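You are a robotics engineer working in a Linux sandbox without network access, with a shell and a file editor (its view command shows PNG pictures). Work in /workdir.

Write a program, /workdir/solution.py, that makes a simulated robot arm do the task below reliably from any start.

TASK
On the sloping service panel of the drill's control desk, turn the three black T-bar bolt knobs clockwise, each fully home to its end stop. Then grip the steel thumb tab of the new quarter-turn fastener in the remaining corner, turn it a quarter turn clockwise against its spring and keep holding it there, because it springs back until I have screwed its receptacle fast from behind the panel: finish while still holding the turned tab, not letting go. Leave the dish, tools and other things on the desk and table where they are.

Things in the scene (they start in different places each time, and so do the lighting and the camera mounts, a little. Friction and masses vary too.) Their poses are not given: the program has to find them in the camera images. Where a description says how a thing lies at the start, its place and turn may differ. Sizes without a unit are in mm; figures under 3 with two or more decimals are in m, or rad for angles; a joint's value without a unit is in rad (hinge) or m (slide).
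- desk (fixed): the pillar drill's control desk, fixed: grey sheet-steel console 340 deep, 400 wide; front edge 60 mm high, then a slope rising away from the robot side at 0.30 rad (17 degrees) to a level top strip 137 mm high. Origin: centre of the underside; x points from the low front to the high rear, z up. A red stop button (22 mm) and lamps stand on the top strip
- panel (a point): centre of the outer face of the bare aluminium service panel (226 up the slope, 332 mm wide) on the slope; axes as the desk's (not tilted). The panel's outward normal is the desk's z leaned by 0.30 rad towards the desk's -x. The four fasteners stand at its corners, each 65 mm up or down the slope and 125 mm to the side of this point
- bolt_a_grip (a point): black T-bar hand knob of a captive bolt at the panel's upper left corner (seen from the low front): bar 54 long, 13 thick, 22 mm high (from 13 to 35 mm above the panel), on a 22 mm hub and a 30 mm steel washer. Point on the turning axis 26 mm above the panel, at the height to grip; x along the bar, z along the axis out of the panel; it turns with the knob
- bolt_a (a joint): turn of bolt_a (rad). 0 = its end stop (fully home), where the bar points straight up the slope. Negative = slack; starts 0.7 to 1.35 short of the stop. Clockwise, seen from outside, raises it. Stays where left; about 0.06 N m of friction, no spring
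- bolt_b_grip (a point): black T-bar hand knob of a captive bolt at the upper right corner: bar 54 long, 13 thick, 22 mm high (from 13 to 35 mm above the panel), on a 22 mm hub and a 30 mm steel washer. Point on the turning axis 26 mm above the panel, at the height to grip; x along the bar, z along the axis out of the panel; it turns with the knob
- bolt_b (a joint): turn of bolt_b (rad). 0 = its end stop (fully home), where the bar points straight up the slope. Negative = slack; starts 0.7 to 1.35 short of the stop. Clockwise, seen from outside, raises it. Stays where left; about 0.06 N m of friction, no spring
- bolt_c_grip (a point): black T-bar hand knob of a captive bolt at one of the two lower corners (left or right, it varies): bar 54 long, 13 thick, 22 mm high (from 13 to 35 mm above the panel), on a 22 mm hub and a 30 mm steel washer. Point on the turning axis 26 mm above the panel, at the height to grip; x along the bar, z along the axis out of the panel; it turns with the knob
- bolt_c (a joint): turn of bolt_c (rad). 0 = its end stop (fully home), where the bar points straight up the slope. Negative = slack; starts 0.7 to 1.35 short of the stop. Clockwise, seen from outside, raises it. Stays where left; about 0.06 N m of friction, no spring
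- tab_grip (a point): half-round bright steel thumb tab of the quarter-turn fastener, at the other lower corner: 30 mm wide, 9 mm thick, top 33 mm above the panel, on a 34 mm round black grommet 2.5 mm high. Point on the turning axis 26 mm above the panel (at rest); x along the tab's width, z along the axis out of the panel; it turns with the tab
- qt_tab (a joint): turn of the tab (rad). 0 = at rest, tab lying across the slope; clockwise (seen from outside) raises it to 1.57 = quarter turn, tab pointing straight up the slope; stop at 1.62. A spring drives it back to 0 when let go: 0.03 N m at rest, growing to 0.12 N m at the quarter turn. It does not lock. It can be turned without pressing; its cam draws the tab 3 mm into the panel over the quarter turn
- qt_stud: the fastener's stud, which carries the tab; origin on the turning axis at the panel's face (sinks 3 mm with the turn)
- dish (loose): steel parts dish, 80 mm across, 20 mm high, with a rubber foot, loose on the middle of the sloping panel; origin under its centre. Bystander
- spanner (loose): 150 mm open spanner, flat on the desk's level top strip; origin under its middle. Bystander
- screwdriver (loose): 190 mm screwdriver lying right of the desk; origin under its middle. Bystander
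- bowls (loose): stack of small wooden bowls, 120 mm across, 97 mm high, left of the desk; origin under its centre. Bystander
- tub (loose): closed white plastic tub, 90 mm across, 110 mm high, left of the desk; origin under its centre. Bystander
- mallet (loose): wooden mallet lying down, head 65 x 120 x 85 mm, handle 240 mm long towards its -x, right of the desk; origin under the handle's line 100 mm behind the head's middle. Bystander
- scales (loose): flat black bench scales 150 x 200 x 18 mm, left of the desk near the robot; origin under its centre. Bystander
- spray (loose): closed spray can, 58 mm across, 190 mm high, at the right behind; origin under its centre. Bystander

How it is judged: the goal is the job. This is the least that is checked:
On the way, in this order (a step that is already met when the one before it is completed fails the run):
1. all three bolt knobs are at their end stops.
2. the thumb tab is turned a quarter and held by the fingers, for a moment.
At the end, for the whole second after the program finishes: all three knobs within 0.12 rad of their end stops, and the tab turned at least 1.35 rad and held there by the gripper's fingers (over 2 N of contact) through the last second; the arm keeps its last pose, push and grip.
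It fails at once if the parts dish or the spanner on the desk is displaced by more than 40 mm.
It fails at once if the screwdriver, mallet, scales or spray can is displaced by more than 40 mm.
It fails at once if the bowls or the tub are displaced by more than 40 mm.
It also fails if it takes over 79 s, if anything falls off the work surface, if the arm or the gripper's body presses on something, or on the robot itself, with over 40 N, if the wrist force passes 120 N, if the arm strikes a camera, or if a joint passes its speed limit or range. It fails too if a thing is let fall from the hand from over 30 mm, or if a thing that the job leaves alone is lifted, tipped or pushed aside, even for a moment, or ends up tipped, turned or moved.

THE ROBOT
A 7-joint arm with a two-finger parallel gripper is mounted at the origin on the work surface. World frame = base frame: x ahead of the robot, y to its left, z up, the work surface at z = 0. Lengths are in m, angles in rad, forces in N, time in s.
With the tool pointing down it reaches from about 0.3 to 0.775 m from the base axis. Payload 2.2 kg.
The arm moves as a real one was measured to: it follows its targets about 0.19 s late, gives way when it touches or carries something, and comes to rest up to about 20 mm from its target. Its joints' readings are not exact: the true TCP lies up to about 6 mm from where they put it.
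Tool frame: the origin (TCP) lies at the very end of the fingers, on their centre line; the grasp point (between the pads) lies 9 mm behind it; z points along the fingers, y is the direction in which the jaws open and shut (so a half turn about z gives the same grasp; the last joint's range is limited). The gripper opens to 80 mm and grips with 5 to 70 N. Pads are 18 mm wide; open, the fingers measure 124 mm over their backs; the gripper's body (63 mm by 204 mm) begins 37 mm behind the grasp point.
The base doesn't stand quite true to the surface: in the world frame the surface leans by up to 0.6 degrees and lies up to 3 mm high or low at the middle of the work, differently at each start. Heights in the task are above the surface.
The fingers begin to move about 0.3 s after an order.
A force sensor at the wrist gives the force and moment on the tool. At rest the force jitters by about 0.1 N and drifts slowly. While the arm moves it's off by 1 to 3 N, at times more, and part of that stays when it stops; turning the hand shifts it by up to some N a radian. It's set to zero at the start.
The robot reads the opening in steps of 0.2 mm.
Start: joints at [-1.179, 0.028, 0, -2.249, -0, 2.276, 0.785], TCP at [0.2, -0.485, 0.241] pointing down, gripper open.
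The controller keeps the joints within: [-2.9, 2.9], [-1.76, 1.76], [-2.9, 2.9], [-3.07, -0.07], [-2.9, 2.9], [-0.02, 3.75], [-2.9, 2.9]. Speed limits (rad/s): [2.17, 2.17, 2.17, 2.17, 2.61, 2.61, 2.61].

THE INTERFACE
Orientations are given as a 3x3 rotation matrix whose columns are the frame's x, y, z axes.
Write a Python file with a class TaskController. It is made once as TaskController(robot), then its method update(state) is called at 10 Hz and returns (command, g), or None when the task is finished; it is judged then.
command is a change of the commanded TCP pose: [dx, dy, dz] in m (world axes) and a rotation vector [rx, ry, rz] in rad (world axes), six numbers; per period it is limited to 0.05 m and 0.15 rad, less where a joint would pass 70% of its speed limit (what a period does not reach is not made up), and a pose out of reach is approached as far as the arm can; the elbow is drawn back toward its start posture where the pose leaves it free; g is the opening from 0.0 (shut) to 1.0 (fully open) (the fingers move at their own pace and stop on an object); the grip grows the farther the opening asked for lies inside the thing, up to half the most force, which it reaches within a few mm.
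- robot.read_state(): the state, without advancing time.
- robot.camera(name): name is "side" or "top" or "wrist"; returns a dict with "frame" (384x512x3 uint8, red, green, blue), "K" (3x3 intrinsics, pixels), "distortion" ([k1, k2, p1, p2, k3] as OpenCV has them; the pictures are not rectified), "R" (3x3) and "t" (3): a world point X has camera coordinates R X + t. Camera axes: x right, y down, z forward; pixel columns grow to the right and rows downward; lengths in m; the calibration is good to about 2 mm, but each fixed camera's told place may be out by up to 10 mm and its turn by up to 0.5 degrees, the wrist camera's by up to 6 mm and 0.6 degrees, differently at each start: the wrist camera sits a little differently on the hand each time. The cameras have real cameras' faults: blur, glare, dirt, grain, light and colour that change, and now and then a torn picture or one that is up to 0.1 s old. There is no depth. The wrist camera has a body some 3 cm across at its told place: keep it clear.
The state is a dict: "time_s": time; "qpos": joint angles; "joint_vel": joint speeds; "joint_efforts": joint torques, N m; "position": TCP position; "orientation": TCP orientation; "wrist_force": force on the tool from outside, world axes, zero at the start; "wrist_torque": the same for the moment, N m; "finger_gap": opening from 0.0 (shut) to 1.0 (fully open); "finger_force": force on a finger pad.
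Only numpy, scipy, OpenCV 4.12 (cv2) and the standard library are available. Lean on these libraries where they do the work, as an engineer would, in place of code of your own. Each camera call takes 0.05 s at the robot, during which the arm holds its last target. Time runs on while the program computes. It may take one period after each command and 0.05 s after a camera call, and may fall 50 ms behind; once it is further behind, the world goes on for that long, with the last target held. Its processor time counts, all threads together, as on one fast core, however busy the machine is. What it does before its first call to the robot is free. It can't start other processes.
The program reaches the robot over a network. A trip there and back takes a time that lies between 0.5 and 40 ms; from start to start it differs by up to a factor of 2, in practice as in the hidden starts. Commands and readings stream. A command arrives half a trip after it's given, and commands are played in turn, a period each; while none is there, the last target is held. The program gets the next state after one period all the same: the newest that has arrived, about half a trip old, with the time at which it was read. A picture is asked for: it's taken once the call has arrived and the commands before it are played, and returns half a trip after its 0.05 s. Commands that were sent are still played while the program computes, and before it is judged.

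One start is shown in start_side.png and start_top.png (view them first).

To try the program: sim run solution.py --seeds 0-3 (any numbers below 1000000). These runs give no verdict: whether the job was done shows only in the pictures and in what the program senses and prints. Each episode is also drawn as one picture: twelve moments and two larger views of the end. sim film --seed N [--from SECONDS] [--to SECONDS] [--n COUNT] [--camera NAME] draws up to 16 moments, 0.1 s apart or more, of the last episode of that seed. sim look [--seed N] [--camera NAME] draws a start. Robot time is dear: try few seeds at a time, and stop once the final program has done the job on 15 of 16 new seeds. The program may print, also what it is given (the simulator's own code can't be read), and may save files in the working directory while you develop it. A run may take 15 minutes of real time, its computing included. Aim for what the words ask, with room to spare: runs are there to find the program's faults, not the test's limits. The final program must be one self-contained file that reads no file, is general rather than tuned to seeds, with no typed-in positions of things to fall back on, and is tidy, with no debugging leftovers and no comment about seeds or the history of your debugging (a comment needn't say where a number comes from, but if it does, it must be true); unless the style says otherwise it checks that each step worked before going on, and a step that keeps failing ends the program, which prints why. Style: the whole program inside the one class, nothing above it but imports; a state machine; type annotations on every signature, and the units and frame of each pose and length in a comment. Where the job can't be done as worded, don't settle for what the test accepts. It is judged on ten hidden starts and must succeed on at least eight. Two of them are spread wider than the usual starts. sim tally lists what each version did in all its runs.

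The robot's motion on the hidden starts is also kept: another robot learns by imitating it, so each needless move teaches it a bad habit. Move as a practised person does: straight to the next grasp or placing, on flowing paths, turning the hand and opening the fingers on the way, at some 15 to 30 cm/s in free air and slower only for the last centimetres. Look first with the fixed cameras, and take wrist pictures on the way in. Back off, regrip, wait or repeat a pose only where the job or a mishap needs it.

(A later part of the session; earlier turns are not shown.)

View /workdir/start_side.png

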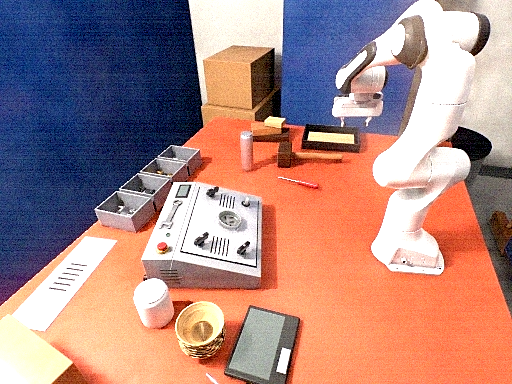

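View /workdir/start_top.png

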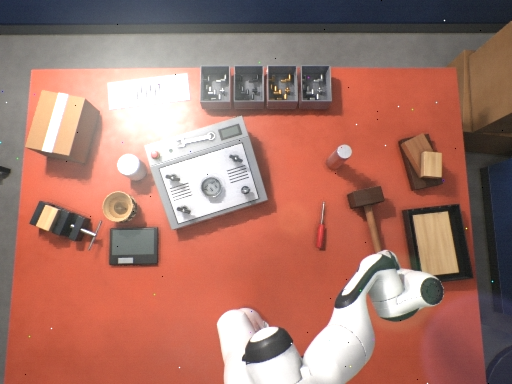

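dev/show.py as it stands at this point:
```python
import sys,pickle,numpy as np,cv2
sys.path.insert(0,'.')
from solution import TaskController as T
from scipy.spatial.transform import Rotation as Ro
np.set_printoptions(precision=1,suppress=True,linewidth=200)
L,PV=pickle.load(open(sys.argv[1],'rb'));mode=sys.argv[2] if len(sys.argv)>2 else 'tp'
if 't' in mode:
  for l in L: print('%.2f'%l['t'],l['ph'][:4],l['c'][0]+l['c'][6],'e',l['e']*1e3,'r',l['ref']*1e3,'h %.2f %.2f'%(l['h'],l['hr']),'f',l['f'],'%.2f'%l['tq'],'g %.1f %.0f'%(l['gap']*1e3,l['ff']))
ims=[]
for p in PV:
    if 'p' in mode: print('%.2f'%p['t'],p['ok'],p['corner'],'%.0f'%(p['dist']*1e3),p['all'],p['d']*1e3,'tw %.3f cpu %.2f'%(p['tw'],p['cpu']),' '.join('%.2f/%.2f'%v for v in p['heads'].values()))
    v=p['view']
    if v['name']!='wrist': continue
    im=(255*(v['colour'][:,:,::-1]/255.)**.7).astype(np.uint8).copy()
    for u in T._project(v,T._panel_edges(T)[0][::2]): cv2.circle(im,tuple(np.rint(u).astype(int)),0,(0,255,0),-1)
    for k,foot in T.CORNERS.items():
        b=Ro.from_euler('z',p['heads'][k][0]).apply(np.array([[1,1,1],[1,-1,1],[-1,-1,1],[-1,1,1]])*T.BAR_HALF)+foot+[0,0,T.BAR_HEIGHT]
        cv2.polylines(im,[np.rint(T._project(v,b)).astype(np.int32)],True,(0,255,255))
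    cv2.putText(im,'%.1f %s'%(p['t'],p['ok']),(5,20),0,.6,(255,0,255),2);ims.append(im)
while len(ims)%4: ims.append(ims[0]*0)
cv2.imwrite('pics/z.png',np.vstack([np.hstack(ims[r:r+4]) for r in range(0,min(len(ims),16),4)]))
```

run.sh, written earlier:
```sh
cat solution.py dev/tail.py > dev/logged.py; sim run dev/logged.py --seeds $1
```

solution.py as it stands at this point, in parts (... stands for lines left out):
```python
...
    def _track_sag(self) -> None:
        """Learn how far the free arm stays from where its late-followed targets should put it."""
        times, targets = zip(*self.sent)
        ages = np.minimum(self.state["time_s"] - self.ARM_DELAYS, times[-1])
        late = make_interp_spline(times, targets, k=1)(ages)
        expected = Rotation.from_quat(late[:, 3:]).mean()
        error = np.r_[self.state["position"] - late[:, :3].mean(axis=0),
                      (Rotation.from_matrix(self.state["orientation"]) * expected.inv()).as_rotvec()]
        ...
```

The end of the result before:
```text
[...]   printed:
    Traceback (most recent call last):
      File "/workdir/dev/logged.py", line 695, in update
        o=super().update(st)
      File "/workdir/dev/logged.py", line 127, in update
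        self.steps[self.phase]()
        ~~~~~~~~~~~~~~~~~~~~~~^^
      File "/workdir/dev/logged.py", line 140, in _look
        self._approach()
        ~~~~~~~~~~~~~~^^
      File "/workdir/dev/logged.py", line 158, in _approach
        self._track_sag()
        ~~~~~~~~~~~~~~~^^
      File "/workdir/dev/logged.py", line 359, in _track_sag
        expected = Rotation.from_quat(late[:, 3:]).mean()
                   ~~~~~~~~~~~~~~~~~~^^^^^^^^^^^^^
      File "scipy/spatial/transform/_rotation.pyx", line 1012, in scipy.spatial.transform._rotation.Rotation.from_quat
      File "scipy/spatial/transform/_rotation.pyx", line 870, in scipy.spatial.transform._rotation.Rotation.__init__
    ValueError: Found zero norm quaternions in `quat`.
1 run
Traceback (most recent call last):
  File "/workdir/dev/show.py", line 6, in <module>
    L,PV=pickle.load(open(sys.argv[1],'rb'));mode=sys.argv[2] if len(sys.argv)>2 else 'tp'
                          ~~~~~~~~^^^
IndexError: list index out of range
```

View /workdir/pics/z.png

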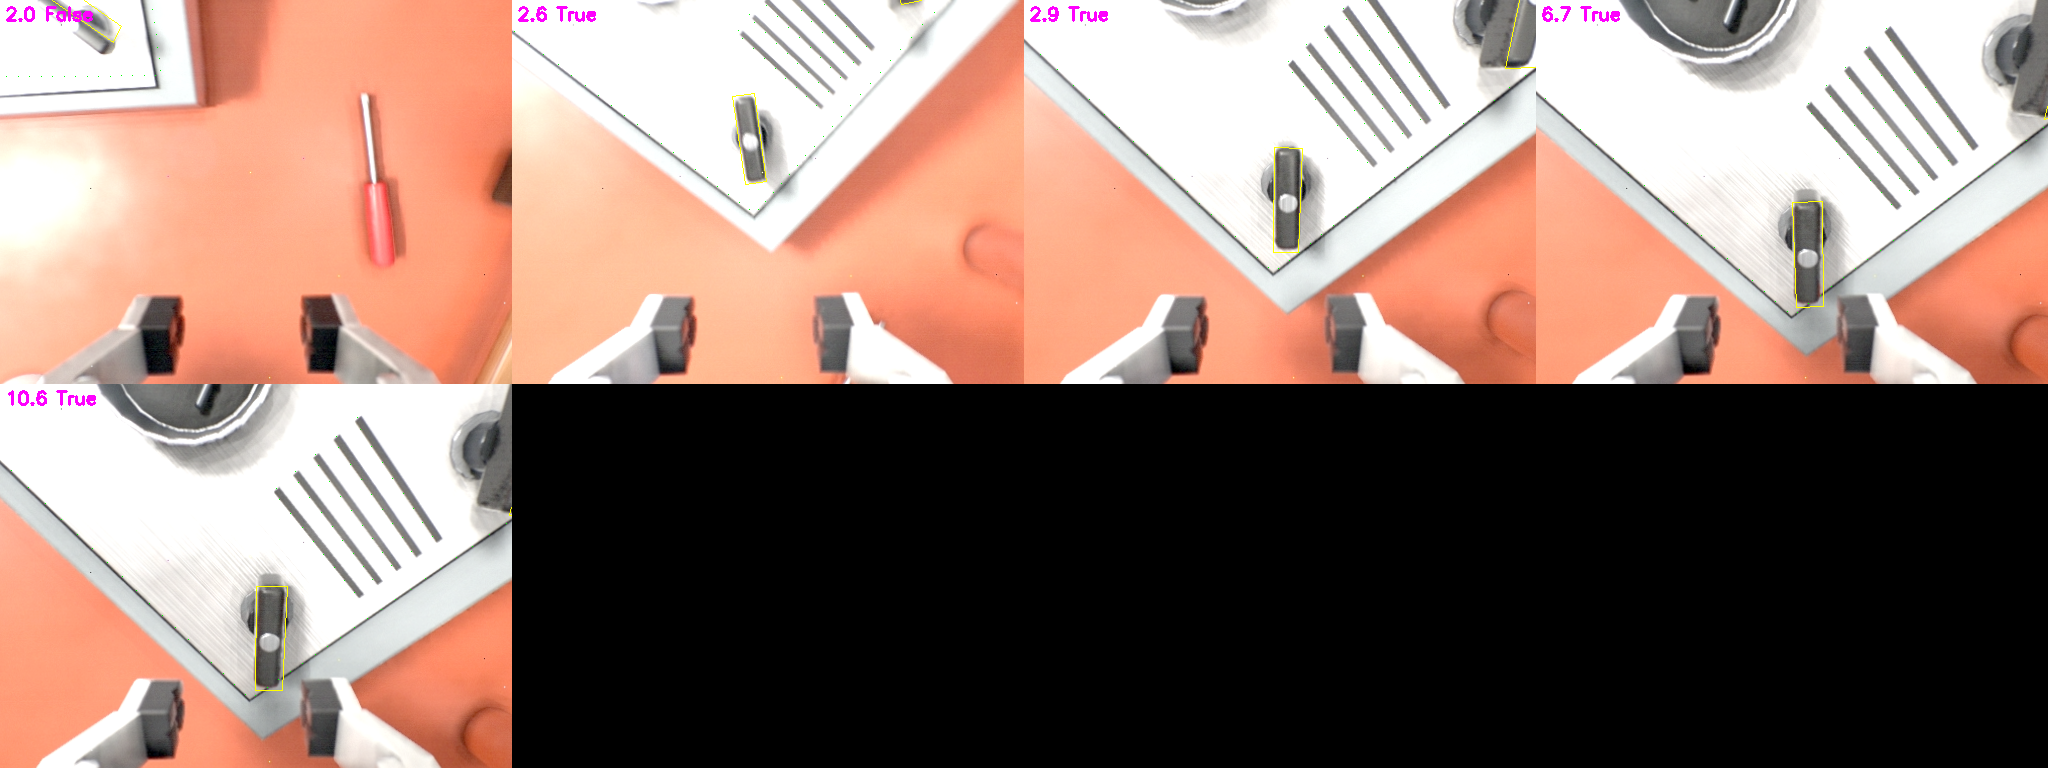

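```bash
cd /workdir; python3 - <<'E'
s=open('solution.py').read()
s=s.replace('''        ages = np.minimum(self.state["time_s"] - self.ARM_DELAYS, times[-1])
        late = make_interp_spline(times, targets, k=1)(ages)
''','''        moments = self.state["time_s"] - self.ARM_DELAYS
        late = np.column_stack([np.interp(moments, times, column) for column in np.transpose(targets)])
''')
open('solution.py','w').write(s)
E
sh dev/run.sh 0 | tee out.txt; python3 dev/show.py $(grep -o '/workdir/data/r[0-9]*.pkl' out.txt)
```

View /workdir/pics/z.png

```text
seed 0: ran (23.85 s, 0.21 s of it while the program computed)
  peaks (forces smoothed over 0.04 s; joint_speed as a share of its limit): {'wrist_N': 10.83, 'joint_speed': 0.56}
  printed:
    Three knobs are home; holding the tab at its quarter turn.
    /workdir/data/r8405411041.pkl
seed 0 drawn, picture: /workdir/pics/film_53_0.png
1 run
0.00 APPR lr e [-294.6 -340.   236.7] r [-289.8 -335.   237.2] h -1.41 0.94 f [0. 0. 0.] -0.00 g 79.9 0
0.56 APPR lr e [-294.6 -340.   236.7] r [-280.2 -324.8  238. ] h -1.41 0.94 f [-0.2 -0.1  0.1] -0.00 g 79.9 0
0.66 APPR lr e [-294.3 -340.   236.6] r [-265.9 -309.4  238.7] h -1.41 0.94 f [-0.4  0.   0.2] 0.01 g 79.9 0
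0.76 APPR lr e [-291.6 -339.4  235.8] r [-246.9 -288.8  238.5] h -1.40 0.94 f [-1.9 -0.8  1.3] 0.01 g 79.9 0
0.86 APPR lr e [-284.4 -335.7  233.7] r [-228.2 -268.1  237.1] h -1.36 0.94 f [-0.7 -2.4 -0.1] 0.03 g 77.3 0
0.96 APPR lr e [-270.8 -326.1  231.3] r [-209.6 -247.3  234.6] h -1.30 0.94 f [-2.7 -1.8  0. ] 0.01 g 68.4 0
1.06 APPR lr e [-251.2 -310.2  229.5] r [-192.2 -227.6  231.2] h -1.21 0.94 f [-0.6  0.8 -0.1] 0.00 g 58.6 0
1.16 APPR lr e [-229.3 -290.1  228.7] r [-175.9 -209.   227.1] h -1.10 0.94 f [ 0.3  0.1 -0.3] 0.01 g 48.7 0
1.26 APPR lr e [-208.2 -267.7  228.1] r [-160.4 -191.2  222.2] h -0.98 0.94 f [-1.4  0.5  0.4] 0.00 g 42.9 0
1.36 APPR lr e [-189.6 -244.9  226.9] r [-145.6 -174.   216.6] h -0.85 0.94 f [-0.6  3.2 -1.3] 0.00 g 42.1 0
1.46 APPR lr e [-173.5 -223.   224.6] r [-131.3 -157.3  210.2] h -0.72 0.94 f [-1.5 -0.1 -0.5] 0.01 g 41.9 0
1.56 APPR lr e [-159.1 -202.2  221.3] r [-117.4 -141.1  203.1] h -0.59 0.94 f [-2.3  1.4  1.3] 0.02 g 41.9 0
1.66 APPR lr e [-144.9 -183.3  216.8] r [-104.  -125.2  195.1] h -0.46 0.94 f [-0.9 -0.3  1.5] 0.01 g 41.9 0
1.76 APPR lr e [-131.  -165.7  210.8] r [ -90.8 -109.7  186.2] h -0.33 0.94 f [-2.7  0.7 -0.5] 0.02 g 41.9 0
1.86 APPR lr e [-117.2 -148.7  203.7] r [-78.  -94.4 176.1] h -0.20 0.94 f [-1.3 -2.3 -0.2] 0.03 g 41.9 0
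1.96 APPR lr e [-103.7 -132.   195.7] r [-65.4 -79.3 164.6] h -0.06 0.94 f [-1.4 -2.5 -0. ] 0.02 g 41.9 0
2.06 APPR lr e [ -90.5 -115.6  186.9] r [-53.  -64.4 151.3] h 0.07 0.94 f [-2.  -0.8  0.7] 0.05 g 41.9 0
2.16 APPR lr e [-77.7 -99.2 177.6] r [-40.7 -49.6 135.7] h 0.20 0.94 f [-3.9 -0.8  0. ] 0.05 g 41.9 0
2.26 APPR lr e [-58.4 -60.6 164. ] r [-29.  -34.1 117.9] h 0.20 0.90 f [-1.3 -0.8  1.5] 0.05 g 41.9 0
2.45 APPR lr e [-37.4 -30.1 143.1] r [-20.7 -24.4 101.6] h 0.43 0.90 f [-2.3  0.6 -0.8] 0.08 g 41.9 0
2.55 APPR lr e [-32.8 -23.5 134.6] r [-14.5 -17.1  86.4] h 0.51 0.90 f [-2.7 -0.5  0.2] 0.01 g 41.9 0
2.65 APPR lr e [-29.7 -24.8 126.3] r [-10.  -11.8  72.9] h 0.62 0.90 f [-2.5 -3.   1.1] 0.03 g 41.9 0
2.75 APPR lr e [-26.1 -23.3 114. ] r [-6.9 -8.2 61.3] h 0.73 0.90 f [-2.3 -2.1 -1. ] 0.06 g 41.9 0
2.94 APPR lr e [-19.4  -9.7  84.8] r [-4.9 -5.8 52. ] h 0.86 0.90 f [-1.6 -1.5 -1.2] 0.07 g 41.9 0
3.04 APPR lr e [-17.3  -5.4  74.4] r [-3.6 -4.3 44.9] h 0.88 0.90 f [-2.6 -2.5  0.7] 0.05 g 41.9 0
3.14 APPR lr e [-14.6  -3.6  66.6] r [-2.9 -3.4 40.2] h 0.89 0.90 f [-2.7 -2.8  0.3] 0.06 g 41.9 0
3.34 APPR lr e [-9.9 -2.3 52.5] r [-2.4 -2.9 37.2] h 0.90 0.90 f [-2.7 -3.4 -0.5] 0.05 g 41.9 0
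3.44 APPR lr e [-8.8 -2.8 47.6] r [-2.1 -2.5 34.8] h 0.90 0.90 f [-2.7 -2.8  0.4] 0.05 g 41.9 0
3.54 APPR lr e [-7.7 -3.7 44.1] r [-2.1 -2.5 34.8] h 0.90 0.90 f [-2.7 -3.  -0.7] 0.05 g 41.9 0
3.74 APPR lr e [-5.6 -4.4 39. ] r [-2.1 -2.5 34.8] h 0.90 0.90 f [-2.9 -3.  -0. ] 0.05 g 41.9 0
3.93 APPR lr e [-13.4 -26.6  32.3] r [-1.4 -1.7 27.9] h 0.95 0.86 f [-3.  -2.7 -0.3] 0.04 g 41.9 0
4.12 APPR lr e [-12.6 -26.4  32.3] r [-0.6 -0.7 18. ] h 0.96 0.86 f [-2.8 -3.   0.2] 0.04 g 41.9 0
4.22 APPR lr e [-11.3 -24.4  32.1] r [-0.2 -0.2 10.6] h 0.94 0.86 f [-3.5 -5.4  0.7] 0.09 g 41.9 0
4.33 APPR lr e [ -5.7 -15.1  30.5] r [-0.1 -0.1  5.6] h 0.91 0.86 f [-2.9 -2.7  1. ] 0.02 g 41.9 0
4.42 APPR lr e [-1.4 -4.6 25.6] r [-0.  -0.   2.6] h 0.90 0.86 f [-3.1 -1.8  0.4] 0.06 g 41.9 0
4.53 APPR lr e [-0.5  1.  18.7] r [0. 0. 0.] h 0.89 0.86 f [-2.2 -1.5 -0.4] 0.05 g 41.9 0
4.62 APPR lr e [-0.9  2.5 11.7] r [0. 0. 0.] h 0.88 0.86 f [-2.4 -3.1 -0.2] 0.04 g 41.9 0
4.72 GRIP lr e [-1.1  2.4  6. ] r [0. 0. 0.] h 0.87 0.86 f [0. 0. 0.] 0.00 g 41.9 0
4.83 GRIP lr e [-0.9  1.6  2.1] r [0. 0. 0.] h 0.87 0.86 f [0. 0. 0.] 0.00 g 41.9 0
4.92 GRIP lr e [-0.6  0.4  0.2] r [0. 0. 0.] h 0.86 0.86 f [0. 0. 0.] 0.00 g 41.9 0
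5.03 GRIP lr e [ 0.  -0.8 -0.3] r [0. 0. 0.] h 0.86 0.86 f [0. 0. 0.] 0.00 g 41.9 0
5.12 GRIP lr e [ 0.5 -1.4 -0.1] r [0. 0. 0.] h 0.86 0.86 f [0. 0. 0.] 0.00 g 39.4 0
5.22 GRIP lr e [ 0.8 -1.4  0. ] r [0. 0. 0.] h 0.86 0.86 f [0. 0. 0.] 0.00 g 30.4 0
5.33 GRIP lr e [ 1.1 -1.1  0.1] r [0. 0. 0.] h 0.86 0.86 f [-0.   0.2 -0.2] -0.02 g 20.7 0
5.42 TURN lr e [-1.2  0.7 -0.9] r [0. 0. 0.] h 0.86 0.82 f [-3.5  0.3 -2. ] -0.03 g 12.7 35
5.53 TURN lr e [-1.2  0.7 -0.9] r [0. 0. 0.] h 0.86 0.75 f [-2.8  1.9  3.2] -0.02 g 12.7 35
5.62 TURN lr e [-1.2  0.6 -0.9] r [0. 0. 0.] h 0.86 0.65 f [-2.8  2.6  2.1] 0.05 g 12.7 35
5.72 TURN lr e [-1.2  0.6 -0.9] r [0. 0. 0.] h 0.84 0.52 f [-3.4  2.6  3.9] 0.10 g 12.7 35
5.83 TURN lr e [-1.3  0.7 -0.9] r [0. 0. 0.] h 0.78 0.39 f [-4.3  4.6  7. ] 0.11 g 12.7 35
5.92 TURN lr e [-1.5  0.9 -1. ] r [0. 0. 0.] h 0.68 0.27 f [-4.   4.1  9.8] 0.11 g 12.7 35
6.03 TURN lr e [-1.7  1.1 -1. ] r [0. 0. 0.] h 0.57 0.16 f [-3.8  4.9  8.8] 0.10 g 12.7 35
6.12 TURN lr e [-1.9  1.4 -1. ] r [0. 0. 0.] h 0.45 0.08 f [-3.4  4.6  7.2] 0.08 g 12.7 35
6.22 TURN lr e [-2.   1.7 -1. ] r [0. 0. 0.] h 0.33 0.01 f [-3.3  2.8  6.7] 0.08 g 12.7 35
6.33 TURN lr e [-2.1  2.  -1. ] r [0. 0. 0.] h 0.22 -0.03 f [-3.   3.8  7.6] 0.06 g 12.7 35
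6.42 TURN lr e [-2.1  2.2 -1. ] r [0. 0. 0.] h 0.14 -0.05 f [-3.4  4.6  5.9] 0.05 g 12.7 35
6.53 TURN lr e [-2.1  2.3 -1. ] r [0. 0. 0.] h 0.07 -0.07 f [-3.   4.1  6.4] 0.05 g 12.7 35
6.62 TURN lr e [-2.1  2.4 -1. ] r [0. 0. 0.] h 0.02 -0.09 f [-3.   5.9  7.2] 0.04 g 12.7 35
6.72 TURN lr e [-2.1  2.5 -1. ] r [0. 0. 0.] h -0.01 -0.11 f [-3.   6.5  8.1] 0.05 g 12.7 35
6.83 RELE lr e [-2.1  2.5 -1. ] r [0. 0. 0.] h -0.03 -0.11 f [-2.   5.2  4.5] 0.48 g 12.7 35
6.92 RELE lr e [-2.1  2.5 -0.9] r [0. 0. 0.] h -0.04 -0.11 f [-1.3  5.1  2.7] 0.62 g 12.9 35
7.03 RELE lr e [-2.   2.5 -0.9] r [0. 0. 0.] h -0.05 -0.11 f [-0.7  4.4  0.9] 0.67 g 12.9 36
7.12 RELE lr e [-2.   2.5 -0.9] r [0. 0. 0.] h -0.06 -0.11 f [-1.   3.8  0.7] 0.70 g 12.9 36
7.22 APPR ur e [-131.7    2.1   -0.8] r [-129.7   -0.     7. ] h -0.07 0.86 f [ 0.3  2.6 -0.2] -0.03 g 15.7 0
7.33 APPR ur e [-130.7    0.3   -0.1] r [-127.2   -0.    20.8] h -0.08 0.86 f [ 0.9  2.1 -0.1] -0.04 g 24.6 0
7.42 APPR ur e [-129.9   -1.2    0.4] r [-118.7    0.    39.9] h -0.09 0.86 f [-0.2  2.4  0.1] -0.03 g 34.4 0
7.53 APPR ur e [-127.7   -2.7    1.7] r [-104.8   -0.    55.9] h -0.10 0.86 f [ 0.2  3.  -0.9] -0.03 g 40.9 0
7.62 APPR ur e [-121.9   -6.1    7.6] r [-90.2   0.   65.7] h -0.08 0.86 f [-0.9  2.4 -1.9] -0.06 g 41.9 0
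7.72 APPR ur e [-113.9   -8.    19.7] r [-75.1  -0.   71.4] h -0.01 0.86 f [-1.4  3.1 -1.5] -0.03 g 41.9 0
7.83 APPR ur e [-102.3   -7.7   36.6] r [-59.5   0.   73.4] h 0.08 0.86 f [ 0.6  2.8 -1.1] -0.06 g 41.9 0
7.92 APPR ur e [-88.6  -5.7  53.5] r [-43.3  -0.   71.4] h 0.19 0.86 f [0.7 4.2 2.7] -0.04 g 41.9 0
8.03 APPR ur e [-74.7  -3.5  66.2] r [-29.4  -0.   65.4] h 0.31 0.86 f [-0.6  1.8 -0.7] -0.03 g 41.9 0
8.12 APPR ur e [-61.   -1.8  73.4] r [-19.6   0.   57.7] h 0.44 0.86 f [-0.9  1.6  1.5] -0.03 g 41.9 0
8.22 APPR ur e [-47.7  -0.7  76.5] r [-13.3  -0.   50.1] h 0.56 0.86 f [-0.1  1.8  1.8] -0.01 g 41.9 0
8.32 APPR ur e [-35.2  -0.5  74.8] r [-9.5 -0.  43.9] h 0.66 0.86 f [ 0.3 -1.3  1.7] 0.01 g 41.9 0
8.43 APPR ur e [-24.5  -2.2  68.2] r [-4.3 -0.  31.4] h 0.74 0.82 f [ 0.3 -0.   1.4] -0.00 g 41.9 0
8.62 APPR ur e [-14.1  -2.5  50.2] r [-1.8 -0.  20.9] h 0.81 0.82 f [ 0.1 -1.  -1.1] 0.01 g 41.9 0
8.72 APPR ur e [-11.8  -2.7  43.2] r [-0.6 -0.  12.8] h 0.82 0.82 f [ 0.5 -0.   1. ] -0.00 g 41.9 0
8.82 APPR ur e [-10.   -2.5  36.2] r [-0.2 -0.   7. ] h 0.82 0.82 f [-0.2  0.5 -0.6] -0.00 g 41.9 0
8.92 APPR ur e [-7.9 -1.8 28.1] r [-0.  -0.   3.5] h 0.82 0.82 f [-0.2  0.3  1. ] -0.00 g 41.9 0
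9.02 APPR ur e [-5.7 -1.2 19.6] r [-0.  -0.   0.5] h 0.82 0.82 f [0.1 0.2 0.5] 0.00 g 41.9 0
9.12 APPR ur e [-4.3 -0.8 11.9] r [0. 0. 0.] h 0.82 0.82 f [-0.4 -0.1  0.4] -0.01 g 41.9 0
9.22 GRIP ur e [-3.4 -0.7  6. ] r [0. 0. 0.] h 0.83 0.82 f [0. 0. 0.] 0.00 g 41.9 0
9.32 GRIP ur e [-2.5 -0.7  2.3] r [0. 0. 0.] h 0.83 0.82 f [0. 0. 0.] 0.00 g 41.9 0
9.42 GRIP ur e [-1.4 -0.7  0.7] r [0. 0. 0.] h 0.83 0.82 f [0. 0. 0.] 0.00 g 41.9 0
9.52 GRIP ur e [-0.4 -0.6  0.6] r [0. 0. 0.] h 0.83 0.82 f [0. 0. 0.] 0.00 g 41.9 0
9.62 GRIP ur e [ 0.4 -0.4  0.9] r [0. 0. 0.] h 0.83 0.82 f [0. 0. 0.] 0.00 g 39.4 0
9.72 GRIP ur e [ 0.8 -0.2  1. ] r [0. 0. 0.] h 0.83 0.82 f [0. 0. 0.] 0.00 g 30.4 0
9.82 GRIP ur e [1.1 0.1 1. ] r [0. 0. 0.] h 0.83 0.82 f [ 0.3  0.  -0.1] -0.00 g 20.7 0
9.92 TURN ur e [0.5 1.  0.7] r [0. 0. 0.] h 0.83 0.79 f [-5.6 -0.1  5.5] 0.03 g 12.7 35
10.02 TURN ur e [0.5 0.9 0.7] r [0. 0. 0.] h 0.83 0.72 f [-3.4  1.3  4.6] 0.05 g 12.7 35
10.12 TURN ur e [0.5 0.9 0.7] r [0. 0. 0.] h 0.82 0.61 f [-3.  1.  4.] 0.08 g 12.7 35
10.22 TURN ur e [0.5 0.9 0.7] r [0. 0. 0.] h 0.79 0.48 f [-3.9  1.6  4.1] 0.08 g 12.7 35
10.32 TURN ur e [0.5 0.9 0.7] r [0. 0. 0.] h 0.73 0.35 f [-2.9  1.2  3.6] 0.09 g 12.7 35
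10.42 TURN ur e [0.5 0.9 0.7] r [0. 0. 0.] h 0.63 0.23 f [-2.3  2.7  5.6] 0.09 g 12.7 35
10.52 TURN ur e [0.5 0.9 0.7] r [0. 0. 0.] h 0.52 0.14 f [-2.3  1.5  5.9] 0.07 g 12.7 35
10.62 TURN ur e [0.5 0.9 0.7] r [0. 0. 0.] h 0.40 0.06 f [-1.7  0.8  4.9] 0.07 g 12.7 35
10.72 TURN ur e [0.5 0.9 0.7] r [0. 0. 0.] h 0.29 -0.00 f [-0.5  1.1  4.3] 0.06 g 12.7 35
10.82 TURN ur e [0.5 0.9 0.8] r [0. 0. 0.] h 0.19 -0.04 f [-0.1  0.  -0.4] 0.05 g 12.7 35
10.92 TURN ur e [0.6 0.8 0.8] r [0. 0. 0.] h 0.10 -0.06 f [ 1.2  0.7 -0.8] 0.03 g 12.7 35
11.02 TURN ur e [0.6 0.8 0.8] r [0. 0. 0.] h 0.04 -0.08 f [ 0.9  1.1 -0.2] 0.03 g 12.7 35
11.12 TURN ur e [0.6 0.8 0.8] r [0. 0. 0.] h -0.00 -0.10 f [-0.   1.2 -0.4] 0.03 g 12.7 35
11.22 RELE ur e [0.6 0.8 0.8] r [0. 0. 0.] h -0.03 -0.10 f [-0.2  2.1 -0.4] 0.41 g 12.7 35
11.32 RELE ur e [0.6 0.7 0.8] r [0. 0. 0.] h -0.04 -0.10 f [ 0.3  1.4 -0.4] 0.60 g 12.7 35
11.42 RELE ur e [0.7 0.7 0.8] r [0. 0. 0.] h -0.05 -0.10 f [ 0.5  1.6 -0.7] 0.65 g 12.9 36
11.52 RELE ur e [0.7 0.7 0.8] r [0. 0. 0.] h -0.05 -0.10 f [ 0.6  2.1 -0.5] 0.69 g 12.9 36
11.62 APPR ul e [   0.7 -249.3    0.8] r [   0.  -249.4    7. ] h -0.06 1.42 f [0.1 1.6 0.2] -0.04 g 15.7 0
11.72 APPR ul e [   0.9 -249.4    0.9] r [   0.  -245.    20.2] h -0.08 1.42 f [0.5 1.8 0.2] -0.03 g 24.4 0
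11.82 APPR ul e [   1.  -249.4    0.9] r [  -0.  -232.1   36.6] h -0.09 1.42 f [ 0.4  1.8 -0. ] -0.04 g 34.4 0
11.92 APPR ul e [   2.  -249.5    1.9] r [  -0.  -215.3   48.9] h -0.09 1.42 f [ 1.   1.6 -0.5] -0.05 g 40.9 0
12.02 APPR ul e [   6.1 -248.1    7.1] r [   0.  -197.9   57.5] h -0.08 1.42 f [-0.3  0.1 -1.6] -0.06 g 41.9 0
12.12 APPR ul e [  12.2 -240.    17.4] r [  -0.  -180.    63.8] h -0.01 1.42 f [ 1.2  0.2 -0.1] -0.06 g 41.9 0
12.22 APPR ul e [  16.4 -224.8   30.3] r [  -0.  -161.8   68.5] h 0.09 1.42 f [1.2 0.1 0.9] -0.04 g 41.9 0
12.32 APPR ul e [  17.8 -206.6   42.9] r [  -0.  -143.1   71.5] h 0.21 1.42 f [ 1.   1.7 -0.4] -0.03 g 41.9 0
12.42 APPR ul e [  17.3 -187.4   52.9] r [   0.  -124.1   73.2] h 0.34 1.42 f [-0.7  3.8  1.1] -0.02 g 41.9 0
12.52 APPR ul e [  15.9 -167.9   59.8] r [  -0.  -104.6   73.3] h 0.47 1.42 f [0.1 3.2 0.2] -0.02 g 41.9 0
12.62 APPR ul e [  14.3 -148.3   63.9] r [ -0.  -84.6  71.6] h 0.60 1.42 f [0.  1.8 1.8] -0.01 g 41.9 0
12.72 APPR ul e [  12.9 -128.7   66. ] r [ -0.  -65.1  67.8] h 0.73 1.42 f [-1.1 -0.6  0.2] -0.01 g 41.9 0
12.82 APPR ul e [  12.1 -110.8   63.4] r [  0.1 -44.9  60.4] h 0.86 1.50 f [-0.9 -0.5 -0. ] -0.01 g 41.9 0
13.02 APPR ul e [  9.1 -72.8  61.6] r [  0.  -28.2  51.5] h 1.08 1.50 f [ 0.7 -0.6 -0.9] 0.04 g 41.9 0
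13.12 APPR ul e [  7.8 -62.2  61. ] r [  0.  -15.9  41.1] h 1.16 1.50 f [0.2 0.1 0.7] -0.03 g 41.9 0
13.22 APPR ul e [  6.3 -50.4  60. ] r [ 0.  -7.8 30.3] h 1.27 1.50 f [ 1.  -1.5  1.7] -0.01 g 41.9 0
13.32 APPR ul e [  2.9 -35.4  56.3] r [ 0.  -3.3 20.5] h 1.38 1.42 f [ 1.4 -1.5  0.3] 0.03 g 41.9 0
13.52 APPR ul e [ -5.  -11.4  40.1] r [ 0.  -1.2 12.6] h 1.48 1.42 f [ 0.3  1.7 -0.1] 0.02 g 41.9 0
13.62 APPR ul e [-6.4 -7.6 32.8] r [ 0.  -0.4  7. ] h 1.47 1.42 f [ 0.3  0.  -0.9] 0.04 g 41.9 0
13.72 APPR ul e [-5.8 -6.5 26.1] r [ 0.  -0.1  3.5] h 1.44 1.42 f [ 0.6 -0.1 -0. ] -0.01 g 41.9 0
13.82 APPR ul e [-4.9 -5.4 18.9] r [ 0.  -0.   0.5] h 1.43 1.42 f [ 0.3 -1.4  0.1] 0.00 g 41.9 0
13.92 APPR ul e [-4.1 -4.5 12. ] r [0. 0. 0.] h 1.43 1.42 f [ 0.2 -1.2 -0. ] 0.00 g 41.9 0
14.02 APPR ul e [-3.3 -3.9  6.5] r [0. 0. 0.] h 1.43 1.42 f [ 0.7 -0.7  0.3] 0.00 g 41.9 0
14.12 GRIP ul e [-2.4 -3.5  2.8] r [0. 0. 0.] h 1.43 1.42 f [0. 0. 0.] 0.00 g 41.9 0
14.22 GRIP ul e [-1.4 -2.9  1. ] r [0. 0. 0.] h 1.42 1.42 f [0. 0. 0.] 0.00 g 41.9 0
14.32 GRIP ul e [-0.5 -2.2  0.7] r [0. 0. 0.] h 1.42 1.42 f [0. 0. 0.] 0.00 g 41.9 0
14.42 GRIP ul e [ 0.3 -1.3  1.1] r [0. 0. 0.] h 1.42 1.42 f [0. 0. 0.] 0.00 g 41.9 0
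14.52 GRIP ul e [ 0.6 -0.7  1.2] r [0. 0. 0.] h 1.42 1.42 f [0. 0. 0.] 0.00 g 39.4 0
14.62 GRIP ul e [ 0.7 -0.5  1.2] r [0. 0. 0.] h 1.42 1.42 f [0. 0. 0.] 0.00 g 30.4 0
14.72 GRIP ul e [ 0.9 -0.5  1.3] r [0. 0. 0.] h 1.42 1.42 f [ 0.  -0.1 -0. ] 0.02 g 20.7 0
14.82 TURN ul e [ 0.8 -0.6  1.2] r [0. 0. 0.] h 1.42 1.39 f [-2.   0.2  2. ] 0.03 g 12.7 35
14.92 TURN ul e [ 0.8 -0.6  1.1] r [0. 0. 0.] h 1.42 1.31 f [-1.9 -0.3  3.1] -0.00 g 12.7 35
15.02 TURN ul e [ 0.8 -0.6  1.1] r [0. 0. 0.] h 1.42 1.21 f [-3.1 -0.4  4.7] 0.08 g 12.7 35
15.12 TURN ul e [ 0.8 -0.6  1.1] r [0. 0. 0.] h 1.39 1.08 f [-3.7 -0.   7. ] 0.10 g 12.7 35
15.22 TURN ul e [ 0.8 -0.5  1.1] r [0. 0. 0.] h 1.33 0.95 f [-4.8 -0.3  7. ] 0.09 g 12.7 35
15.32 TURN ul e [ 0.9 -0.5  1.1] r [0. 0. 0.] h 1.23 0.82 f [-7.4 -0.7  8.4] 0.11 g 12.7 35
15.42 TURN ul e [ 0.8 -0.4  1.1] r [0. 0. 0.] h 1.12 0.69 f [-6.6 -1.3  9.8] 0.10 g 12.7 35
15.52 TURN ul e [ 0.8 -0.4  1.2] r [0. 0. 0.] h 0.99 0.56 f [-6.5 -0.2  6.4] 0.09 g 12.7 35
15.62 TURN ul e [ 0.7 -0.3  1.2] r [0. 0. 0.] h 0.87 0.43 f [-1.9 -0.2  2. ] 0.09 g 12.7 35
15.72 TURN ul e [ 0.7 -0.3  1.3] r [0. 0. 0.] h 0.74 0.30 f [-3.4  0.6  3.2] 0.09 g 12.7 35
15.82 TURN ul e [ 0.7 -0.2  1.2] r [0. 0. 0.] h 0.61 0.19 f [-3.8  0.9  2.6] 0.08 g 12.7 35
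15.92 TURN ul e [ 0.7 -0.2  1.3] r [0. 0. 0.] h 0.48 0.10 f [-3.3  1.3  1. ] 0.08 g 12.7 35
16.02 TURN ul e [ 0.7 -0.1  1.3] r [0. 0. 0.] h 0.35 0.03 f [-4.5  0.8  2.3] 0.08 g 12.7 35
16.12 TURN ul e [ 0.7 -0.1  1.3] r [0. 0. 0.] h 0.24 -0.02 f [-2.9  1.5  2.2] 0.06 g 12.7 35
16.22 TURN ul e [ 0.7 -0.   1.3] r [0. 0. 0.] h 0.15 -0.05 f [-4.   1.3  2.3] 0.05 g 12.7 35
16.32 TURN ul e [0.7 0.  1.3] r [0. 0. 0.] h 0.07 -0.07 f [-3.5  2.   1.9] 0.04 g 12.7 35
16.42 TURN ul e [0.7 0.  1.2] r [0. 0. 0.] h 0.02 -0.09 f [-4.4  1.4  2.8] 0.04 g 12.7 35
16.52 TURN ul e [0.7 0.1 1.3] r [0. 0. 0.] h -0.02 -0.11 f [-3.4  3.   2.2] 0.04 g 12.7 35
16.62 RELE ul e [ 0.7 -0.   5.7] r [ 0.  -0.   4.5] h -0.03 -0.11 f [-3.4  2.2  1.5] 0.51 g 12.7 35
16.72 RELE ul e [ 0.8 -0.1  5.7] r [ 0.  -0.   4.5] h -0.05 -0.11 f [-3.2  2.9  1.7] 0.62 g 12.9 36
16.82 RELE ul e [ 0.8 -0.   5.7] r [ 0.  -0.   4.5] h -0.06 -0.11 f [-2.8  2.1  1.7] 0.66 g 12.9 36
16.92 RELE ul e [ 0.9 -0.   5.7] r [ 0.  -0.   4.5] h -0.06 -0.11 f [-3.1  1.8  1.8] 0.70 g 13.1 36
17.02 APPR ll e [131.3   0.    5.7] r [129.7   0.   11.5] h -0.07 1.57 f [-0.3  2.8  0.3] -0.03 g 15.9 0
17.12 APPR ll e [132.1   0.2   5.6] r [127.2   0.   25.2] h -0.09 1.57 f [-0.   3.6  0.5] -0.03 g 24.6 0
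17.22 APPR ll e [132.3   0.2   5.6] r [119.9   0.   42.2] h -0.10 1.57 f [-0.3  3.  -0.2] -0.02 g 34.4 0
17.32 APPR ll e [132.8   0.3   6.3] r [112.    0.   52.7] h -0.10 1.57 f [-0.9  3.  -0.8] -0.02 g 40.9 0
17.42 APPR ll e [135.2   1.4  11.4] r [103.8   0.   60.4] h -0.08 1.57 f [-0.8  3.1 -2.2] -0.06 g 41.9 0
17.52 APPR ll e [134.4   3.6  21.4] r [95.4 -0.  66.1] h -0.00 1.57 f [ 0.4  4.9 -2.6] -0.04 g 41.9 0
17.62 APPR ll e [129.3   4.7  33.6] r [86.8  0.  70.3] h 0.11 1.57 f [ 0.8  4.5 -0.8] -0.03 g 41.9 0
17.72 APPR ll e [121.6   4.3  45.1] r [78.1  0.  73.2] h 0.23 1.57 f [-2.5  3.8  0.8] -0.02 g 41.9 0
17.82 APPR ll e [112.6   3.5  54.1] r [69.2  0.  75. ] h 0.36 1.57 f [-0.3  1.3  0.2] -0.00 g 41.9 0
17.92 APPR ll e [102.8   3.   60.1] r [60.2  0.  75.5] h 0.48 1.57 f [ 0.2  3.4 -0.2] -0.01 g 41.9 0
18.02 APPR ll e [92.7  2.9 63.7] r [50.9  0.  74.7] h 0.61 1.57 f [-2.4  2.7 -0.3] -0.02 g 41.9 0
18.12 APPR ll e [82.6  2.8 65.7] r [41.4  0.  72.3] h 0.74 1.57 f [-0.8  1.8 -0.4] 0.01 g 41.9 0
18.22 APPR ll e [72.6  2.5 66.5] r [31.5 -0.  67.7] h 0.88 1.57 f [-2.1 -0.4  0.4] 0.01 g 41.9 0
18.32 APPR ll e [62.3  1.9 66.4] r [21.1  0.  59.8] h 1.01 1.57 f [-0.   1.5  0.4] 0.01 g 41.9 0
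18.42 APPR ll e [52.1  1.7 65.3] r [14.2  0.  51.9] h 1.14 1.57 f [-0.9  1.4  1.6] 0.02 g 41.9 0
18.52 APPR ll e [41.9  2.3 62.4] r [10.1 -0.  45.2] h 1.27 1.57 f [-1.2  0.7  0.2] 0.02 g 41.9 0
18.62 APPR ll e [31.2  3.1 58.7] r [ 4.7  0.  32.7] h 1.39 1.57 f [-0.1  2.   0.1] 0.02 g 41.9 0
18.81 APPR ll e [15.8  2.  50. ] r [ 2.   0.  21.9] h 1.51 1.57 f [ 0.7  1.4 -0.1] 0.04 g 41.9 0
18.91 APPR ll e [12.8  1.3 46.3] r [ 0.7  0.  13.5] h 1.53 1.57 f [ 0.9 -0.   0.3] 0.00 g 41.9 0
19.01 APPR ll e [10.3  0.2 40.2] r [0.2 0.  7.5] h 1.56 1.57 f [-0.2 -0.7 -0.1] 0.03 g 41.9 0
19.11 APPR ll e [ 6.6 -1.3 31.3] r [0.1 0.  3.8] h 1.57 1.57 f [-0.2 -0.7  0.4] 0.02 g 41.9 0
19.21 APPR ll e [ 1.  -1.3 21.7] r [0.  0.  0.8] h 1.58 1.57 f [-0.2  0.2  0.8] 0.02 g 41.9 0
19.31 APPR ll e [-3.1 -0.8 13.5] r [0. 0. 0.] h 1.58 1.57 f [-1.1  0.  -0.2] 0.01 g 41.9 0
19.41 APPR ll e [-4.1 -1.4  7.7] r [0. 0. 0.] h 1.58 1.57 f [-0.3 -0.  -0.8] 0.02 g 41.9 0
19.51 GRIP ll e [-3.2 -2.6  4. ] r [0. 0. 0.] h 1.58 1.57 f [0. 0. 0.] 0.00 g 41.9 0
19.61 GRIP ll e [-1.7 -3.1  2. ] r [0. 0. 0.] h 1.58 1.57 f [0. 0. 0.] 0.00 g 41.9 0
19.71 GRIP ll e [-0.3 -2.8  1.3] r [0. 0. 0.] h 1.58 1.57 f [0. 0. 0.] 0.00 g 41.9 0
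19.81 GRIP ll e [ 0.6 -1.8  1.3] r [0. 0. 0.] h 1.57 1.57 f [0. 0. 0.] 0.00 g 41.9 0
19.91 GRIP ll e [ 0.9 -0.7  1.5] r [0. 0. 0.] h 1.57 1.57 f [0. 0. 0.] 0.00 g 39.4 0
20.01 GRIP ll e [ 0.9 -0.1  1.5] r [0. 0. 0.] h 1.57 1.57 f [0. 0. 0.] 0.00 g 30.4 0
20.11 GRIP ll e [0.9 0.1 1.4] r [0. 0. 0.] h 1.57 1.57 f [ 0.4 -0.4  0.1] 0.00 g 20.7 0
20.21 GRIP ll e [ 0.8 -0.   1.1] r [0. 0. 0.] h 1.57 1.57 f [ 0.1 -0.   0.2] 0.00 g 10.7 0
20.31 TURN ll e [ 0.3 -0.   1. ] r [ 0.  -0.  -0.1] h 1.57 1.54 f [-2.3 -1.8  3.6] -0.15 g 8.7 35
20.41 TURN ll e [ 0.3 -0.1  1. ] r [-0.   0.  -0.2] h 1.57 1.47 f [-3.1 -0.1  3.1] -0.15 g 8.7 35
20.51 TURN ll e [ 0.3 -0.1  1. ] r [ 0.  -0.  -0.4] h 1.57 1.36 f [-3.2 -0.5  3. ] -0.05 g 8.7 35
20.61 TURN ll e [ 0.3 -0.1  1. ] r [ 0.  -0.  -0.6] h 1.54 1.23 f [-2.9 -0.4  2.9] 0.06 g 8.7 35
20.71 TURN ll e [ 0.2 -0.   0.9] r [ 0.  -0.  -0.9] h 1.48 1.10 f [-4.2 -0.9  4.6] 0.08 g 8.7 35
20.81 TURN ll e [0.1 0.1 0.9] r [-0.  -0.  -1.1] h 1.39 0.97 f [-5.  -1.   5.2] 0.11 g 8.7 35
20.91 TURN ll e [-0.   0.2  0.9] r [-0.   0.  -1.4] h 1.27 0.84 f [-4.6 -1.5  3.3] 0.13 g 8.7 35
21.01 TURN ll e [-0.2  0.3  0.9] r [ 0.   0.  -1.6] h 1.15 0.71 f [-5.3 -0.4  4.5] 0.18 g 8.7 35
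21.11 TURN ll e [-0.3  0.4  0.9] r [ 0.  -0.  -1.9] h 1.02 0.58 f [-2.8 -0.9  5.1] 0.24 g 8.7 35
21.21 TURN ll e [-0.4  0.5  0.9] r [-0.  -0.  -2.1] h 0.89 0.45 f [-4.2 -1.6  5.9] 0.28 g 8.7 35
21.31 TURN ll e [-0.4  0.7  0.9] r [ 0.   0.  -2.4] h 0.77 0.32 f [-5.7 -0.3  5.7] 0.35 g 8.7 35
21.41 TURN ll e [-0.5  0.9  0.9] r [ 0.  -0.  -2.6] h 0.64 0.21 f [-4.5  1.2  6.2] 0.38 g 8.7 35
21.51 TURN ll e [-0.5  1.1  0.9] r [-0.   0.  -2.8] h 0.51 0.12 f [-5.7  0.4  5.7] 0.44 g 8.7 35
21.61 TURN ll e [-0.5  1.3  0.9] r [-0.   0.  -2.9] h 0.39 0.05 f [-4.4  0.9  5.4] 0.47 g 8.7 35
21.71 TURN ll e [-0.5  1.5  0.9] r [ 0.  0. -3.] h 0.28 0.00 f [-5.5 -0.1  6.8] 0.51 g 8.7 35
21.81 TURN ll e [-0.5  1.6  0.9] r [ 0.  0. -3.] h 0.19 -0.02 f [-4.5  0.8  7. ] 0.54 g 8.7 35
21.91 TURN ll e [-0.5  1.7  0.9] r [ 0.  0. -3.] h 0.11 -0.02 f [-4.2  0.5  8.2] 0.56 g 8.9 35
22.01 HOLD ll e [-0.5  1.8  0.9] r [ 0.  0. -3.] h 0.06 -0.02 f [-4.1  1.6  7.2] 0.58 g 8.9 35
22.11 HOLD ll e [-0.4  1.8  0.9] r [ 0.  0. -3.] h 0.03 -0.02 f [-4.5  1.1  7.6] 0.55 g 8.9 35
22.21 HOLD ll e [-0.4  1.8  0.9] r [ 0.  0. -3.] h 0.02 -0.02 f [-4.5  1.2  6.8] 0.58 g 8.9 35
22.31 HOLD ll e [-0.4  1.8  0.9] r [ 0.  0. -3.] h 0.02 -0.02 f [-4.6  1.7  7.3] 0.55 g 8.9 35
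22.41 HOLD ll e [-0.4  1.8  0.9] r [ 0.  0. -3.] h 0.02 -0.02 f [-4.4  1.6  7. ] 0.58 g 8.9 35
22.51 DONE ll e [-0.4  1.8  0.9] r [ 0.  0. -3.] h 0.02 -0.02 f [-4.4  1.7  7.1] 0.58 g 8.9 35
0.00 True  648 [(369, 404), (369, 404), (253, 404), (256, 404)] [ 1.2 -3.9  0.5] tw 0.000 cpu 0.06 1.30/0.56 0.82/0.49 1.62/0.12 0.82/0.42
0.00 True  642 [(281, 404), (356, 404), (246, 404), (270, 404)] [-4.2 -6.2 -1.1] tw 0.000 cpu 0.05 1.46/0.63 0.86/0.65 1.06/0.08 0.94/0.57
2.26 True lower right 184 [(0, 404), (70, 105), (57, 78), (60, 79)] [ -7.3 -22.9   3.8] tw 0.121 cpu 0.05 1.46/0.63 0.86/0.65 1.06/0.08 0.90/0.21
2.75 False lower right 119 [(62, 162), (118, 166), (105, 172), (114, 130)] [0. 0. 0.] tw 0.121 cpu 0.05 1.46/0.63 0.86/0.65 1.06/0.08 0.90/0.21
3.14 False lower right 68 [(79, 161), (144, 149), (118, 163), (99, 164)] [0. 0. 0.] tw 0.121 cpu 0.06 1.46/0.63 0.86/0.65 1.06/0.08 0.90/0.21
3.54 False lower right 45 [(84, 151), (137, 139), (108, 153), (97, 152)] [0. 0. 0.] tw 0.121 cpu 0.06 1.46/0.63 0.86/0.65 1.06/0.08 0.90/0.21
3.74 False lower right 40 [(79, 148), (137, 138), (103, 151), (99, 150)] [0. 0. 0.] tw 0.121 cpu 0.05 1.46/0.63 0.86/0.65 1.06/0.08 0.90/0.21
3.93 True lower right 44 [(80, 147), (136, 137), (102, 149), (97, 149)] [ 8.9 22.3  4.6] tw 0.067 cpu 0.05 1.46/0.63 0.86/0.65 1.06/0.08 0.86/0.36
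8.43 True upper right 73 [(134, 149), (131, 149), (97, 155), (97, 135)] [-0.6  1.4  0.1] tw 0.064 cpu 0.05 1.46/0.63 0.82/0.60 1.06/0.08 0.86/0.36
12.82 True upper left 128 [(113, 130), (111, 130), (95, 141), (98, 146)] [-0.5  1.9  3.1] tw 0.061 cpu 0.07 1.50/0.53 0.82/0.60 1.06/0.08 0.86/0.36
13.32 True upper left 67 [(142, 147), (142, 147), (118, 152), (101, 144)] [ 0.  -0.1 -0.3] tw 0.061 cpu 0.06 1.42/0.49 0.82/0.60 1.06/0.08 0.86/0.36
18.62 True lower left 67 [(106, 150), (103, 150), (83, 166), (79, 135)] [-0.2 -0.3 -0.9] tw 0.060 cpu 0.06 1.42/0.49 0.82/0.60 1.06/0.08 0.86/0.36
```

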